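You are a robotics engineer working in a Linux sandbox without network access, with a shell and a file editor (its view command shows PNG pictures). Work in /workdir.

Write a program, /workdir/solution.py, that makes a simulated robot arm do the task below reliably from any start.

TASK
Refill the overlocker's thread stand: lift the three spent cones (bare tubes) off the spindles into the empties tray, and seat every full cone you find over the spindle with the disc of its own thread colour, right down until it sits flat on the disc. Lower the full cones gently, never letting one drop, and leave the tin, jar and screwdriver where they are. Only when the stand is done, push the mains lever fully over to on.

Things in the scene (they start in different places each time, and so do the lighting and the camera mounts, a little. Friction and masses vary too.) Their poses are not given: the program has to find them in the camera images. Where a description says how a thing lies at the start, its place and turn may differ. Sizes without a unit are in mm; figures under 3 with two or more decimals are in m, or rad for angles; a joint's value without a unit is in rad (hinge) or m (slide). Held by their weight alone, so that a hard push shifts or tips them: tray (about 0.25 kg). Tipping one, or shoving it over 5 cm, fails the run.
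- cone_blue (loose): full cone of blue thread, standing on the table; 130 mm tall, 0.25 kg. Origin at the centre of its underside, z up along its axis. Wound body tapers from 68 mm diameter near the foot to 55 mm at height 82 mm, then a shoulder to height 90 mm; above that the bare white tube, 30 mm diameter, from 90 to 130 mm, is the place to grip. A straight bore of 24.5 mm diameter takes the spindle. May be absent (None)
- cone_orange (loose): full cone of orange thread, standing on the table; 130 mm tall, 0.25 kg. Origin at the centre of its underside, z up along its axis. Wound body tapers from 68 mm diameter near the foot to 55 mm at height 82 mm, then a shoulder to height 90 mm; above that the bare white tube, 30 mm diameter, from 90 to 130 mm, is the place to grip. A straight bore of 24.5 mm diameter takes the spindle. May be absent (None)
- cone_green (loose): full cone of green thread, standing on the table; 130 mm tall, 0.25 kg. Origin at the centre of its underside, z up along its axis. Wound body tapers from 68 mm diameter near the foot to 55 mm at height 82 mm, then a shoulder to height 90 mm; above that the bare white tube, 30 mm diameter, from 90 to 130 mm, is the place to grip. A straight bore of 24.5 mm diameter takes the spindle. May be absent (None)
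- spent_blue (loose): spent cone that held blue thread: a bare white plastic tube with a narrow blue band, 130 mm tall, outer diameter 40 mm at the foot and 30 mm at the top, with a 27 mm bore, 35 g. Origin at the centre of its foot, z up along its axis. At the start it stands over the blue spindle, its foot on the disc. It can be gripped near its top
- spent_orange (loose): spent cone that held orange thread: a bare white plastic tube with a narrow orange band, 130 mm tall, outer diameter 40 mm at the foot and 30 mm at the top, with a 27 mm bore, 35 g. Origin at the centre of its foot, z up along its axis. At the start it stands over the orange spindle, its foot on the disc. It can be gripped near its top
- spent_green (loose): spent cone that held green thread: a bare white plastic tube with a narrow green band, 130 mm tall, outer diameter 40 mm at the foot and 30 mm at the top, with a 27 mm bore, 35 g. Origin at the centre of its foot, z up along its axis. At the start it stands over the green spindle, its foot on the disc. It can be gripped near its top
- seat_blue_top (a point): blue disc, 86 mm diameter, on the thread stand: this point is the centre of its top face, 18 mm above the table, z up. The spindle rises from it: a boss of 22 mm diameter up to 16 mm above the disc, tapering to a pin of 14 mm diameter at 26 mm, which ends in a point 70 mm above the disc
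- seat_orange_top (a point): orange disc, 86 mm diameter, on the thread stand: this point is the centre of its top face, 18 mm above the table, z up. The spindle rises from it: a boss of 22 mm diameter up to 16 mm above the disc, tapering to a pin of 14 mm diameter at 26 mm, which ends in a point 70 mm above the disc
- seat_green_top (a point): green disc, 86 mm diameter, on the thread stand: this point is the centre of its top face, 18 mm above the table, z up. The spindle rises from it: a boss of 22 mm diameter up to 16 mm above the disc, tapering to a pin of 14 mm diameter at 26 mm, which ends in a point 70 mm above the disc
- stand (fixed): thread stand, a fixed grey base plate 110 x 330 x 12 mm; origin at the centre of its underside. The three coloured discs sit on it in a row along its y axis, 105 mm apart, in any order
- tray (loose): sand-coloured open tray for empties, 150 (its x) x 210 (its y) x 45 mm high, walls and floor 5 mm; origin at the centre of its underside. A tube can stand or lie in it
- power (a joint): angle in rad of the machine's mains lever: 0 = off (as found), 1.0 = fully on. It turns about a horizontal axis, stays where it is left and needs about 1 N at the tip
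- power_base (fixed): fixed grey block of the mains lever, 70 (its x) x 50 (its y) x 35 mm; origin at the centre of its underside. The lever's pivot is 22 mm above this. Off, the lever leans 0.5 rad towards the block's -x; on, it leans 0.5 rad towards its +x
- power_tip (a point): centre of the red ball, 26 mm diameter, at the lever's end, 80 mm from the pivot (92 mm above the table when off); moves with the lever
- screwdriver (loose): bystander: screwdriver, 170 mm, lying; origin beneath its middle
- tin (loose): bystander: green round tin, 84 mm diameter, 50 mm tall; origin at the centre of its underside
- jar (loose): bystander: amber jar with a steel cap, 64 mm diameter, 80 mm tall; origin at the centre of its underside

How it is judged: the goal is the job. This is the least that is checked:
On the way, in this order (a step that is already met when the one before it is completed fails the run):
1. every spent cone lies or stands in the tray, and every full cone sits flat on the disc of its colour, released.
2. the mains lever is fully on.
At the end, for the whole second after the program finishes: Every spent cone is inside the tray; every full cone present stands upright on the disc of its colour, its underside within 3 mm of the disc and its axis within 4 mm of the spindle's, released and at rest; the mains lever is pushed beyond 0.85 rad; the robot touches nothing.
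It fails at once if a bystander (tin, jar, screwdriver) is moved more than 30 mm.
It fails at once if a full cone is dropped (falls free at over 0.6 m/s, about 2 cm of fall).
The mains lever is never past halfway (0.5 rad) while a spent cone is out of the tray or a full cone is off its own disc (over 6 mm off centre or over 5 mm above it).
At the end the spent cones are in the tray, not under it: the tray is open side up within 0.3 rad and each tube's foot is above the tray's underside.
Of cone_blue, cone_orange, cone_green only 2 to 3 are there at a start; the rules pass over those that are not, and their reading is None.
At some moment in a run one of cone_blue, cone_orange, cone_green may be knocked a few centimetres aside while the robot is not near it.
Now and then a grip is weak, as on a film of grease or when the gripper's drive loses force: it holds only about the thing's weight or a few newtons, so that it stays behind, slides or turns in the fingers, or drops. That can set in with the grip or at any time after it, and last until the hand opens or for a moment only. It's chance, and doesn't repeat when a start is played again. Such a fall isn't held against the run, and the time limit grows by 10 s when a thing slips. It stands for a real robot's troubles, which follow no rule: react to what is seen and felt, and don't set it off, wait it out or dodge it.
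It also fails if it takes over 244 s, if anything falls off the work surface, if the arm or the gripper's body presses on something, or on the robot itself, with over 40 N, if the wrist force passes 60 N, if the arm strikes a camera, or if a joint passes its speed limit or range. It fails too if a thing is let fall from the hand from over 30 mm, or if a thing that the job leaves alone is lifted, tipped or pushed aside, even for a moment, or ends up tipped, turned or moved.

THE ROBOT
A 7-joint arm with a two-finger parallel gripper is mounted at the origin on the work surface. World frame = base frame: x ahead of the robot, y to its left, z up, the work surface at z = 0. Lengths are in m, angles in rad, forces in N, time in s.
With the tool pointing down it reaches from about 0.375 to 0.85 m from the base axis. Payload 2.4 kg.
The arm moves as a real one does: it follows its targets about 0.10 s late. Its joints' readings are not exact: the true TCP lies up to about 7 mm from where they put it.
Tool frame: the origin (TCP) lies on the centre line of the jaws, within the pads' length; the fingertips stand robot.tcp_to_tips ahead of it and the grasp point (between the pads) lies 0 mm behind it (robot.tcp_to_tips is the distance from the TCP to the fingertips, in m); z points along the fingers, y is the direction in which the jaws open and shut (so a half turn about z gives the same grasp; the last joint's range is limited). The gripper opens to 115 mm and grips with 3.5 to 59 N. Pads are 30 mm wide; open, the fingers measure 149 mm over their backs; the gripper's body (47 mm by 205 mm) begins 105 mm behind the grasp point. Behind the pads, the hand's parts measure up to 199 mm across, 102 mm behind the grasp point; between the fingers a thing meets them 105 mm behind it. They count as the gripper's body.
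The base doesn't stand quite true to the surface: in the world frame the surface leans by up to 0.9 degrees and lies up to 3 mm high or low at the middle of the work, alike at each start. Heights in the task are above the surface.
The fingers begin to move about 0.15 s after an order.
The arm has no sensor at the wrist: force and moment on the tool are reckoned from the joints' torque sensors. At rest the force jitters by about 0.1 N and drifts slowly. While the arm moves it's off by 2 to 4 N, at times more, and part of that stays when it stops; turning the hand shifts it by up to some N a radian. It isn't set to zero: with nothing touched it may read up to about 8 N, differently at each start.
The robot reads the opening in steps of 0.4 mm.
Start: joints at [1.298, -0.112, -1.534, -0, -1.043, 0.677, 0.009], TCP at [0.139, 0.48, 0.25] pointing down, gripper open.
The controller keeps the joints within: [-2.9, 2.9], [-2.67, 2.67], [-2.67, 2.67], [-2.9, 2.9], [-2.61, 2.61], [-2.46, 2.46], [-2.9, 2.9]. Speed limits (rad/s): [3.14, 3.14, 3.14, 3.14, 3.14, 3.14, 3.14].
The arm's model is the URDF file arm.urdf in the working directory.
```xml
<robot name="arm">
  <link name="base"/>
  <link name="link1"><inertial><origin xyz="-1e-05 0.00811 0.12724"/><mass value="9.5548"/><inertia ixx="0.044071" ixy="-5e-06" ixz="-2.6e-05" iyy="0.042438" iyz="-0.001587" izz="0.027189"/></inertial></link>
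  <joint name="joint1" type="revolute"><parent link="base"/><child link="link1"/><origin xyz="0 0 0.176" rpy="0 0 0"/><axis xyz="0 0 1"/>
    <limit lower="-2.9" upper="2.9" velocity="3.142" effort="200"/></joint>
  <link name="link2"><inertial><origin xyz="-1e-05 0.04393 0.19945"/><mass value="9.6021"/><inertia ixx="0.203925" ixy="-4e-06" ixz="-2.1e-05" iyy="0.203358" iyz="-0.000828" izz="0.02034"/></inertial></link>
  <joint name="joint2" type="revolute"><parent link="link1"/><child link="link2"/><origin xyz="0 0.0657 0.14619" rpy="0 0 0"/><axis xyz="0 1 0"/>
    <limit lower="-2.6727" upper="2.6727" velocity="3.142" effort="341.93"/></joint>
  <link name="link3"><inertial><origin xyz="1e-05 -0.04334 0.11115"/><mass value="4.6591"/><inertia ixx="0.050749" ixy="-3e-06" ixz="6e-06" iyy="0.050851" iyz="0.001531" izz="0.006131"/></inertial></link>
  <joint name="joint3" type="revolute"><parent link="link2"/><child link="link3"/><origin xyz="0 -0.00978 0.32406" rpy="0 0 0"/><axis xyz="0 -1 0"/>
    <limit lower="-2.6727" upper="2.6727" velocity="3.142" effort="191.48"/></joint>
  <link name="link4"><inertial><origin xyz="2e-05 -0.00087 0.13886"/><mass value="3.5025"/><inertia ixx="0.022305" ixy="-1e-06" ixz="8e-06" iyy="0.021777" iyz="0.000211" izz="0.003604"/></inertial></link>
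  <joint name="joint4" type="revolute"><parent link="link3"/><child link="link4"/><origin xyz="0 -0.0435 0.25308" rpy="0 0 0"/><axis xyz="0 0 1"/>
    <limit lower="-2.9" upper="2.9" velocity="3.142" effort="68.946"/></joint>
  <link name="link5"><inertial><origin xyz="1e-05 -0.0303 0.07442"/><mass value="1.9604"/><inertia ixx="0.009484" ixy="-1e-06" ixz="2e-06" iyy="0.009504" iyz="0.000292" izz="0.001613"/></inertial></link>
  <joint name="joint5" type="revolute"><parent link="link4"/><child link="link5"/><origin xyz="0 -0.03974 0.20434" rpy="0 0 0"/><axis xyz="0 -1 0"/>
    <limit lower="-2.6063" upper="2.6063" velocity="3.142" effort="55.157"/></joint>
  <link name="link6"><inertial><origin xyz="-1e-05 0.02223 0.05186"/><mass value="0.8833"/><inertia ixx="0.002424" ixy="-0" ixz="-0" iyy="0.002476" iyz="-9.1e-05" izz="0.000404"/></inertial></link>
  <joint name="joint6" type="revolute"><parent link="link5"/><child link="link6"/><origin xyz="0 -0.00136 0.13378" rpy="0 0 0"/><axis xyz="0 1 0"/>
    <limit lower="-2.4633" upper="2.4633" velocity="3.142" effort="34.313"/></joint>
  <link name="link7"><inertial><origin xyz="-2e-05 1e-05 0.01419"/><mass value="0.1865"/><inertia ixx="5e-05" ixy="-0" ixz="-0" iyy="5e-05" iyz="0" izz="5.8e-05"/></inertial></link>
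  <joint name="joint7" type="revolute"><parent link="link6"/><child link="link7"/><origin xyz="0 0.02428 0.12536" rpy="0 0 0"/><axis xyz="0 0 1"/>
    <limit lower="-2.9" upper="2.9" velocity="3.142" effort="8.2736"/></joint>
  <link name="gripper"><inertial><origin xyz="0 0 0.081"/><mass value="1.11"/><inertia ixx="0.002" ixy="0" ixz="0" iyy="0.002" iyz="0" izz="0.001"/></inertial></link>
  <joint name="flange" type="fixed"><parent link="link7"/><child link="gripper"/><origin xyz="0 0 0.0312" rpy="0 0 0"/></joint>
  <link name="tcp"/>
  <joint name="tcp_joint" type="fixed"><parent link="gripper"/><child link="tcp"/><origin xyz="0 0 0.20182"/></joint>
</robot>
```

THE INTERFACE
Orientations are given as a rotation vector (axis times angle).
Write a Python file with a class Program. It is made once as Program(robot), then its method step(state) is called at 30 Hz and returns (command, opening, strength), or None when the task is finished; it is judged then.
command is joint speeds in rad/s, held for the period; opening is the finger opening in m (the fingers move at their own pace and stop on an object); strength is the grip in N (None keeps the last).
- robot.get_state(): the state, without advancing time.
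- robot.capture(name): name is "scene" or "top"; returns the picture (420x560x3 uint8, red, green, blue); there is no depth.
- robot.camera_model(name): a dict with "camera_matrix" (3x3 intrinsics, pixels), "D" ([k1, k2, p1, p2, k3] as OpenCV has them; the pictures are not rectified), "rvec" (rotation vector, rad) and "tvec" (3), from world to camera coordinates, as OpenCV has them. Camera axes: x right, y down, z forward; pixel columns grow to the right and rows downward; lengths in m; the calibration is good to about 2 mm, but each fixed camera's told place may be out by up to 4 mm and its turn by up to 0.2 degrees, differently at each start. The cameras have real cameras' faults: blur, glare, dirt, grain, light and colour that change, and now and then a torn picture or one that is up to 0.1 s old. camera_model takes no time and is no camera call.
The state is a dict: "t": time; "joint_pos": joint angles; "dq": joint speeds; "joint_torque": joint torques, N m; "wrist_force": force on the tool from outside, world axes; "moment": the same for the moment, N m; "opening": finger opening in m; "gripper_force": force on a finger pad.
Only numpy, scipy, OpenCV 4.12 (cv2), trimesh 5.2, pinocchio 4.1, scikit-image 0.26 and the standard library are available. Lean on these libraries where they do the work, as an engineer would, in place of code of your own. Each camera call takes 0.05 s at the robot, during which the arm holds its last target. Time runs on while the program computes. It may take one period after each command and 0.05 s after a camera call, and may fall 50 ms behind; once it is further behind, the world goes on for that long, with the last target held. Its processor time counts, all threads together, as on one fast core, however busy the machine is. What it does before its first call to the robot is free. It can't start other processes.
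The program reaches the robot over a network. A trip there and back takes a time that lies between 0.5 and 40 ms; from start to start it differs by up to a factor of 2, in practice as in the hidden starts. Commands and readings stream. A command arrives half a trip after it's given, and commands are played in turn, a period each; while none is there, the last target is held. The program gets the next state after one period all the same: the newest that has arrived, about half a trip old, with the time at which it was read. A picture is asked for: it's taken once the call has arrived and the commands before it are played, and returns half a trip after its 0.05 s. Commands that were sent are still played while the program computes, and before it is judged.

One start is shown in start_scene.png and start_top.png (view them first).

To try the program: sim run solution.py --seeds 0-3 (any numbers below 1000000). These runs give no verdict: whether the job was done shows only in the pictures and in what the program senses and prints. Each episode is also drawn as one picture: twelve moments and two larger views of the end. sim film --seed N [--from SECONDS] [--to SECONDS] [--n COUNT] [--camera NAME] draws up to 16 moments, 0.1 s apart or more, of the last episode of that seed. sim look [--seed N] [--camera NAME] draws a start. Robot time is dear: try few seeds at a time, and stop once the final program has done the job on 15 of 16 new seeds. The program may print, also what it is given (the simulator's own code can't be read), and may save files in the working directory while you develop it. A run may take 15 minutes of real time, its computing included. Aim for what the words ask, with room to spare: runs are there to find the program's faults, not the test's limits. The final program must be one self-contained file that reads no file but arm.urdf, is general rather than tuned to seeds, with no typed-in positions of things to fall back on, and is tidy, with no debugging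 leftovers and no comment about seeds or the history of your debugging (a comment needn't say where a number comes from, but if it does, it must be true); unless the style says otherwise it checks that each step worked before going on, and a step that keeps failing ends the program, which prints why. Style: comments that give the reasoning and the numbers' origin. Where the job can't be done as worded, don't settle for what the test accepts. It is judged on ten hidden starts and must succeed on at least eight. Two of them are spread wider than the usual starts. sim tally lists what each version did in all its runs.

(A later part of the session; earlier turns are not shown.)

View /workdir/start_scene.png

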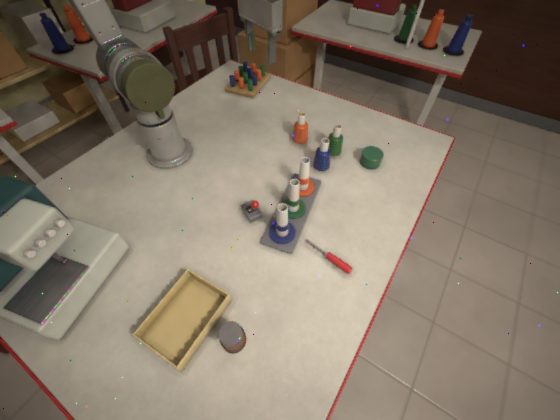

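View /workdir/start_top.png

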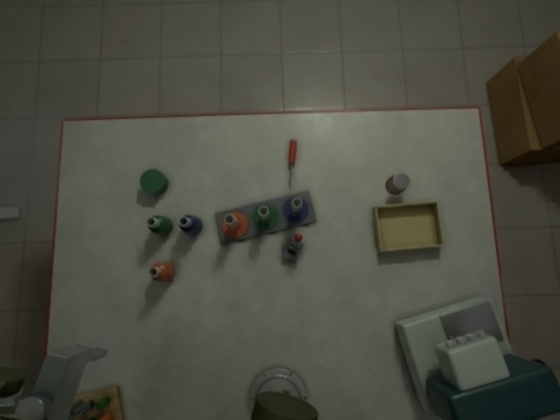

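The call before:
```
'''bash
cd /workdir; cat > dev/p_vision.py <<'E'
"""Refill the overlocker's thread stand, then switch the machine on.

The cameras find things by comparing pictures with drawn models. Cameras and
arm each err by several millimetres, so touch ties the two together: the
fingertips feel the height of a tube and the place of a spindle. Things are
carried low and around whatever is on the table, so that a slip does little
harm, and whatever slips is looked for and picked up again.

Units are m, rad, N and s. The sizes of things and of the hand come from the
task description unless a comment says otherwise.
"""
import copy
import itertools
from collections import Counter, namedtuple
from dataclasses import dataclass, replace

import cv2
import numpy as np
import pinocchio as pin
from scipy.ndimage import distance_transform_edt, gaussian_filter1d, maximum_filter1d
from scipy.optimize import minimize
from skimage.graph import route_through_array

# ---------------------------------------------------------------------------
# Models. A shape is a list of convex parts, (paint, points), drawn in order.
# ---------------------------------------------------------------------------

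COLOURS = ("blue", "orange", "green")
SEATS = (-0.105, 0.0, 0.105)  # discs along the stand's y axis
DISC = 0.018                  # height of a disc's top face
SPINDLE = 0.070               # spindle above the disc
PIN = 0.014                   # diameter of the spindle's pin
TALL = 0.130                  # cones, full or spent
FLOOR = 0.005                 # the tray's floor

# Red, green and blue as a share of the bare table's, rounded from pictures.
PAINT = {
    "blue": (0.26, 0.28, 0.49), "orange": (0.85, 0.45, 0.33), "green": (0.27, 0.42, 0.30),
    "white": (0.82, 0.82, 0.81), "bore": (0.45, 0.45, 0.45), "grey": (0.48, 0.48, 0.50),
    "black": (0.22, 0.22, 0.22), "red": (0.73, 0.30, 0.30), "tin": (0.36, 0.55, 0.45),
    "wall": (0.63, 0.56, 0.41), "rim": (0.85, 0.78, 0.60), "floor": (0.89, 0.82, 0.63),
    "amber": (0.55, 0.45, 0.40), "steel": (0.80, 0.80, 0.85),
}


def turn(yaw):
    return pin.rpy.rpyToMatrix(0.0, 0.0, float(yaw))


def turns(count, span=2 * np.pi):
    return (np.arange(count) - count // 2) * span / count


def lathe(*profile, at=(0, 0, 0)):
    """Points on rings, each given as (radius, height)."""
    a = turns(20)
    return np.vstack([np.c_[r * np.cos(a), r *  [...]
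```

```text
seed 2: ran (183.05 s, 13.26 s of it while the program computed)
  peaks (forces smoothed over 0.04 s; joint_speed as a share of its limit): {'wrist_N': 10.43, 'joint_speed': 0.56}
  printed:
    data/log_-0.05274.pkl
      6.0 s: discs: green, blue, orange; full cones: blue, orange, green
     10.7 s:    height -5.3
     15.6 s:    grip 31.2
     15.7 s:    leg 203 foot 113
     21.8 s:    set down True 1.6 gap 31.2
     27.6 s:    grip 31.2
     27.6 s:    leg 184 foot 113
     33.5 s:    set down True 1.7 gap 31.2
     39.2 s:    grip 31.2
     39.3 s:    leg 252 foot 113
     46.1 s:    set down True 3.1 gap 31.2
     52.5 s:    probe gap 14.0 push -6.8 [-2.7 -2. ]
     55.9 s:    probe gap 14.0 push 5.6 [-4.3  0.2]
     59.9 s:    green spent cone 0.74 [2.1 1.  7.1 0. ]
     59.9 s:    blue spent cone 0.81 [2.6 0.2 6.9 0. ]
     60.0 s:    orange spent cone 0.78 [ 1.7 -1.1  8.6  0. ]
     60.1 s:    blue full cone 0.40 [-0.1 -1.  -3.9  0. ]
     60.1 s:    orange full cone 0.83 [ 0.1  0.3 -0.1  0. ]
     60.1 s:    green full cone 0.63 [-26.5  33.5   0.2   0. ]
     61.0 s:    find blue full cone 0.42L[ 0.599  0.159 -0.008 -1.324] 0.40S[ 0.592  0.189 -0.012  0.   ] 0.35L[ 0.583  0.21  -0.007  1.92 ] 0.16S[ 0.511 -0.081  0.013  0.   ]
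     61.0 s: the blue full cone lies at [0.599 0.159]
     62.5 s:    same 1.00 751
     65.8 s:    grip 29.6
     68.8 s:    grip 29.6
     68.8 s:    leg 243 foot 38
     73.4 s:    leg 59 foot 126
     79.3 s:    seat False True 1.4 xy [ 0.3 -0.3] f [0.8 1.4 4.1]
     83.3 s:    green spent cone 0.74 [-0.1 -0.3  1.9  0. ]
     83.3 s:    blue spent cone 0.82 [-0.5  0.2  1.7  0. ]
     83.3 s:    orange spent cone 0.79 [0. 0. 0. 0.]
     83.5 s:    blue full cone 0.40 [  0.3  -1.4   1.5 -10.6]
     83.5 s:    orange full cone 0.84 [-0.1 -0.1 -0.2  0. ]
     83.6 s:    green full cone 0.65 [ 0.1 -0.9 -1.9  0. ]
     84.3 s:    find blue full cone 0.39L[ 0.6    0.159 -0.007 -1.293] 0.39L[ 0.6    0.159 -0.007 -1.288] 0.38S[ 0.593  0.188 -0.014  0.   ] 0.37S[ 0.592  0.187 -0.014  0.   ]
     84.3 s: the blue full cone lies at [0.6   0.159]
     86.0 s:    same 1.00 751
     89.2 s:    grip 29.6
     92.2 s:    grip 29.6
     92.3 s:    leg 123 foot 38
     94.9 s:    leg 61 foot 126
    101.0 s:    seat False True 0.9 xy [ 0.7 -0.1] f [-1.5 -0.3 10.1]
    104.7 s:    green spent cone 0.75 [0.4 0.1 0.1 0. ]
    104.7 s:    blue spent cone 0.82 [ 0.2  0.  -0.   0. ]
    104.8 s:    orange spent cone 0.79 [ 0.3 -0.1  0.8  0. ]
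    104.9 s:    blue full cone 0.39 [ -3.4  -1.4  -2.2 -87.4]
    104.9 s:    orange full cone 0.86 [ 0.9  0.1 -2.9  0. ]
    104.9 s:    green full cone 0.65 [ 0.2 -1.2 -2.9  0. ]
    105.7 s:    find blue full cone 0.39L[ 0.594  0.155 -0.01  -1.484] 0.38S[ 0.592  0.189 -0.015  0.   ] 0.34L[ 0.584  0.208 -0.005  1.92 ] 0.14S[ 0.362  0.257 -0.008  0.   ]
    105.7 s: the blue full cone lies at [0.594 0.155]
    105.7 s:    lying grasp short 0 station 0.114
    111.8 s:    grip 0.4
    113.1 s: blue full cone: the fingers closed to 0 mm, which is no tube
    116.5 s:    green spent cone 0.74 [0. 0. 0. 0.]
    116.5 s:    blue spent cone 0.82 [0. 0. 0. 0.]
    116.5 s:    orange spent cone 0.79 [ 0.2 -0.   0.2  0. ]
    116.5 s:    orange full cone 0.86 [ 1.  -0.  -2.4  0. ]
    116.6 s:    green full cone 0.65 [ 0.4 -1.3 -2.5  0. ]
    117.3 s:    find blue full cone 0.38L[ 0.598  0.158 -0.008 -1.339] 0.38S[ 0.592  0.188 -0.014  0.   ] 0.37S[ 0.592  0.188 -0.015  0.   ] 0.35L[ 0.602  0.21  -0.01   1.203]
    117.3 s: the blue full cone lies at [0.598 0.158]
    117.3 s:    lying grasp short 0 station 0.114
    123.5 s:    grip 0.4
    124.8 s: blue full cone: the fingers closed to 0 mm, which is no tube
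    128.2 s:    green spent cone 0.75 [0. 0. 0. 0.]
    128.2 s:    blue spent cone 0.82 [0. 0. 0. 0.]
    128.3 s:    orange spent cone 0.79 [0. 0. 0. 0.]
    128.3 s:    orange full cone 0.86 [ 0.9  0.  -2.3  0. ]
    128.4 s:    green full cone 0.65 [ 0.2 -1.2 -1.6  0. ]
    129.1 s:    find blue full cone 0.39L[ 0.594  0.157 -0.011 -1.437] 0.39S[ 0.592  0.188 -0.014  0.   ] 0.39S[ 0.592  0.188 -0.014  0.   ] 0.38L[ 0.6    0.158 -0.007 -1.304]
    129.1 s: the blue full cone lies at [0.594 0.157]
    129.1 s:    lying grasp short 0 station 0.114
    135.2 s:    grip 0.4
    136.6 s: blue full cone: the fingers closed to 0 mm, which is no tube
    139.9 s:    green spent cone 0.74 [0. 0. 0. 0.]
    139.9 s:    blue spent cone 0.82 [ 0.  0. -0.  0.]
    139.9 s:    orange spent cone 0.79 [0.1 0.  0.2 0. ]
    140.0 s:    orange full cone 0.86 [ 0.4  0.  -2.8  0. ]
    140.0 s:    green full cone 0.65 [ 0.3 -1.  -2.1  0. ]
    140.7 s:    find blue full cone 0.38S[ 0.592  0.189 -0.015  0.   ] 0.38L[ 0.597  0.157 -0.01  -1.384] 0.38S[ 0.592  0.188 -0.014  0.   ] 0.37L[ 0.6    0.159 -0.008 -1.289]
    140.7 s: the blue full cone stands at [0.592 0.189]
    142.7 s:    same 1.00 822
    145.9 s:    grip 29.6
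    148.9 s:    grip 29.6
    149.0 s:    leg 109 foot 38
    151.4 s:    leg 60 foot 126
    158.1 s:    seat False False -6.8 xy [ 0.3 -0.5] f [-1.4  1.4  5.6]
    161.9 s:    green spent cone 0.75 [0. 0. 0. 0.]
    161.9 s:    blue spent cone 0.82 [ 0.1  0.1 -0.   0. ]
    162.0 s:    orange spent cone 0.79 [0. 0. 0. 0.]
    162.1 s:    blue full cone 0.65 [ 0.4 -0.6 -2.8  0. ]
    162.1 s:    orange full cone 0.85 [ 0.5  0.1 -3.   0. ]
    162.2 s:    green full cone 0.65 [ 0.2 -0.8 -1.1  0. ]
    167.0 s:    confirm 0.0
    169.9 s:    green spent cone 0.75 [0. 0. 0. 0.]
    169.9 s:    blue spent cone 0.82 [0. 0. 0. 0.]
    170.0 s:    orange spent cone 0.78 [0. 0. 0. 0.]
    170.1 s:    blue full cone 0.65 [ 0.  -0.1 -0.5  0. ]
    170.1 s:    orange full cone 0.85 [ 0.3  0.1 -2.8  0. ]
    170.1 s:    green full cone 0.65 [ 0.2 -0.9 -1.1  0. ]
    170.2 s: the stand is done
    181.7 s:    lever 0.00 -> 0.93 push [3.4 4.5 9.5] aside 8.3
    181.7 s: the machine is on
seed 3: ran (116.4 s, 6.42 s of it while the program computed)
  peaks (forces smoothed over 0.04 s; joint_speed as a share of its limit): {'wrist_N': 12.19, 'joint_speed': 0.61}
  printed:
    data/log_-0.02906.pkl
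      5.5 s: discs: orange, green, blue; full cones: blue, green
     10.0 s:    height -7.0
     15.0 s:    grip 31.2
     15.1 s:    leg 233 foot 113
     21.7 s:    set down True 3.5 gap 31.2
     28.4 s:    grip 31.2
     28.5 s:    leg 230 foot 113
     35.2 s:    set down True 3.8 gap 31.2
     41.9 s:    grip 31.2
     41.9 s:    leg 313 foot 113
     50.0 s:    set down True 5.4 gap 31.2
     56.8 s:    probe gap 14.0 push 1.0 [0.3 0.4]
     60.2 s:    probe gap 14.0 push 6.4 [-2.4  2.2]
     64.0 s:    orange spent cone 0.70 [-0.7 -0.1 10.4  0. ]
     64.0 s:    green spent cone 0.75 [ 5.  -5.8  6.4  0. ]
     64.0 s:    blue spent cone 0.63 [ 4.4 -4.1  9.   0. ]
     64.1 s:    blue full cone 0.57 [ 0.  -0.3  0.3  0. ]
     64.1 s:    green full cone 0.66 [-24.1  71.7   0.1   0. ]
     65.7 s:    same 0.99 739
     69.0 s:    grip 29.6
     72.0 s:    grip 29.6
     72.0 s:    leg 42 foot 38
     73.2 s:    leg 60 foot 126
     79.5 s:    seat False True -1.5 xy [0.4 0.1] f [-2.9  1.2 12. ]
     82.8 s:    orange spent cone 0.72 [ 0.4 -0.2  2.1  0. ]
     82.8 s:    green spent cone 0.75 [-0.3  0.1  1.9  0. ]
     82.9 s:    blue spent cone 0.65 [ 0.2 -0.3  1.5  0. ]
     82.9 s:    blue full cone 0.57 [ 0.7  0.8 -3.1  0. ]
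     83.0 s:    green full cone 0.65 [ 0.1 -0.5  0.1  0. ]
     84.3 s:    same 1.00 701
     87.6 s:    grip 29.6
     90.6 s:    grip 29.6
     90.6 s:    leg 123 foot 38
     93.1 s:    leg 58 foot 126
     99.3 s:    seat False True -0.6 xy [ 0.7 -0.2] f [-3.7 -1.  12.7]
    102.8 s:    orange spent cone 0.72 [0.1 0.  0.6 0. ]
    102.8 s:    green spent cone 0.75 [0.4 0.  0.4 0. ]
    102.8 s:    blue spent cone 0.65 [-0.   0.1  0.1  0. ]
    102.9 s:    blue full cone 0.52 [ 1.1  1.  -4.3  0. ]
    102.9 s:    green full cone 0.71 [ 2.5  2.1 -4.1  0. ]
    102.9 s: the stand is done
    115.1 s:    lever 0.00 -> 0.93 push [4.6 6.5 9.7] aside 8.1
    115.1 s: the machine is on
seed 4: ran (136.46 s, 6.38 s of it while the program computed)
  peaks (forces smoothed over 0.04 s; joint_speed as a share of its limit): {'wrist_N': 13.62, 'joint_speed': 0.56}
  printed:
    data/log_-0.03207.pkl
      5.0 s: discs: blue, orange, green; full cones: blue, orange, green
      9.7 s:    height -7.2
     14.8 s:    grip 31.2
     14.8 s:    leg 214 foot 113
     21.2 s:    set down True 2.1 gap 31.2
     27.9 s:    grip 31.2
     28.0 s:    leg 192 foot 113
     34.3 s:    set down True 2.6 gap 31.2
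     41.1 s:    grip 31.2
     41.1 s:    leg 287 foot 113
     48.8 s:    set down True 4.2 gap 31.2
     55.2 s:    probe gap 14.0 push 1.3 [0.4 0.5]
     58.6 s:    probe gap 13.6 push 0.5 [0.8 0.2]
     62.6 s:    blue spent cone 0.67 [-2.8 -2.   0.7  0. ]
     62.6 s:    orange spent cone 0.75 [-3.3 -1.5  2.2  0. ]
     62.7 s:    green spent cone 0.67 [-3.2 -1.9  1.3  0. ]
     62.8 s:    blue full cone 0.84 [-0.   0.4 -0.8  0. ]
     62.8 s:    orange full cone 0.86 [ 0.  -0.1  0.1  0. ]
     62.9 s:    green full cone 0.75 [ 0.  -0.6 -0.1  0. ]
     64.5 s:    same 0.95 771
     67.8 s:    grip 29.6
     70.8 s:    grip 29.6
     70.8 s:    leg 55 foot 38
     72.3 s:    leg 59 foot 126
     78.6 s:    seat False True -2.8 xy [ 0.7 -0.1] f [-2.7 -0.8 11.3]
     82.3 s:    blue spent cone 0.68 [-0.  0.  0.  0.]
     82.3 s:    orange spent cone 0.76 [ 0.6 -0.5  2.7  0. ]
     82.4 s:    green spent cone 0.67 [ 0.4 -0.  -0.6  0. ]
     82.5 s:    blue full cone 0.83 [ 0.  -0.2  0.1  0. ]
     82.5 s:    orange full cone 0.86 [-0.   0.2 -0.4  0. ]
     82.6 s:    green full cone 0.75 [ 0.3 -0.6 -0.4  0. ]
     84.2 s:    same 0.96 760
     87.5 s:    grip 29.6
     90.5 s:    grip 29.6
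     90.5 s:    leg 62 foot 38
     92.0 s:    leg 56 foot 141
     98.2 s:    seat False True 3.0 xy [ 0.7 -0.3] f [-2.5 -2.4 11.2]
    101.8 s:    blue spent cone 0.69 [0. 0. 0. 0.]
    101.8 s:    orange spent cone 0.75 [0. 0. 0. 0.]
    101.9 s:    green spent cone 0.67 [-0.1 -0.2 -1.4  0. ]
    102.0 s:    blue full cone 0.84 [ 0.1 -0.4 -0.5  0. ]
    102.0 s:    orange full cone 0.87 [-0.6 -0.8 -0.9  0. ]
    102.1 s:    green full cone 0.76 [ 0.4 -0.6 -0.9  0. ]
    103.8 s:    same 0.97 739
    107.0 s:    grip 29.6
    110.0 s:    grip 29.6
    110.0 s:    leg 179 foot 38
    113.6 s:    leg 59 foot 126
    119.5 s:    seat False True 4.4 xy [ 0.9 -0.2] f [-1.4 -2.2  9.7]
    123.3 s:    blue spent cone 0.69 [0. 0. 0. 0.]
    123.3 s:    orange spent cone 0.75 [ 0.   0.  -0.1  0. ]
    123.4 s:    green spent cone 0.67 [0. 0. 0. 0.]
    123.4 s:    blue full cone 0.69 [-1.6 -0.9  0.5  0. ]
    123.4 s:    orange full cone 0.86 [-0.5 -0.7 -1.   0. ]
    123.4 s:    green full cone 0.76 [ 0.3 -0.9 -0.2  0. ]
    123.5 s: the stand is done
    135.1 s:    lever 0.00 -> 0.98 push [ 1.9  2.5 14.8] aside 1.6
    135.1 s: the machine is on
seed 5: ran (117.64 s, 6.71 s of it while the program computed)
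  peaks (forces smoothed over 0.04 s; joint_speed as a share of its limit): {'wrist_N': 10.39, 'joint_speed': 0.56}
  printed:
    data/log_-0.03259.pkl
      5.8 s: discs: green, orange, blue; full cones: orange, green
     10.6 s:    height -6.3
     15.6 s:    grip 31.2
     15.6 s:    leg 229 foot 113
     22.5 s:    set down True 0.9 gap 31.2
     28.4 s:    grip 31.2
     28.5 s:    leg 196 foot 113
     34.6 s:    set down True 1.2 gap 31.2
     41.3 s:    grip 31.2
     41.3 s:    leg 277 foot 113
     49.0 s:    set down True 2.6 gap 31.2
     55.5 s:    probe gap 14.0 push 0.4 [0.1 0.1]
     58.9 s:    probe gap 14.0 push 6.1 [-1.7  2. ]
     63.0 s:    green spent cone 0.74 [-2.2  0.2  1.9  0. ]
     63.0 s:    orange spent cone 0.80 [-2.3 -0.3  4.2  0. ]
     63.1 s:    blue spent cone 0.68 [ 0.5 -3.4  4.8  0. ]
     63.1 s:    orange full cone 0.79 [ 0.7 -1.3  1.4  0. ]
     63.2 s:    green full cone 0.75 [ 16.1 -36.3   0.5   0. ]
     65.1 s:    same 0.95 802
     68.4 s:    grip 29.6
     71.3 s:    grip 29.6
     71.3 s:    leg 146 foot 38
     74.3 s:    leg 58 foot 126
     80.3 s:    seat False True 0.3 xy [ 0.6 -0.1] f [-0.2  0.2  3.9]
     84.3 s:    green spent cone 0.74 [0.1 0.  2.1 0. ]
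     84.3 s:    orange spent cone 0.79 [-0.2 -0.3  0.6  0. ]
     84.4 s:    blue spent cone 0.69 [ 0.1 -0.3  3.9  0. ]
     84.4 s:    orange full cone 0.79 [-0.2  0.3 -0.8  0. ]
     84.5 s:    green full cone 0.72 [-0.3  0.1 -2.1  0. ]
     86.0 s:    same 0.99 758
     89.3 s:    grip 29.6
     92.2 s:    grip 29.6
     92.3 s:    leg 121 foot 38
     94.8 s:    leg 59 foot 126
    100.8 s:    seat False True 2.1 xy [ 0.7 -0. ] f [-2.7  0.3  9.8]
    104.7 s:    green spent cone 0.74 [-0.2  0.1  0.1  0. ]
    104.7 s:    orange spent cone 0.79 [0.1 0.  0.3 0. ]
    104.7 s:    blue spent cone 0.70 [0. 0. 0. 0.]
    104.7 s:    orange full cone 0.80 [-0.3  0.2 -1.6  0. ]
    104.8 s:    green full cone 0.69 [-0.2  0.7 -2.8  0. ]
    104.8 s: the stand is done
    116.3 s:    lever 0.00 -> 0.93 push [1.  5.8 9.2] aside 10.5
    116.3 s: the machine is on
seed 2 drawn, picture: /workdir/pics/film_40_2.png
seed 3 drawn, picture: /workdir/pics/film_40_3.png
seed 4 drawn, picture: /workdir/pics/film_40_4.png
seed 5 drawn, picture: /workdir/pics/film_40_5.png
4 run

real	4m42.392s
user	0m0.044s
sys	0m0.013s
```

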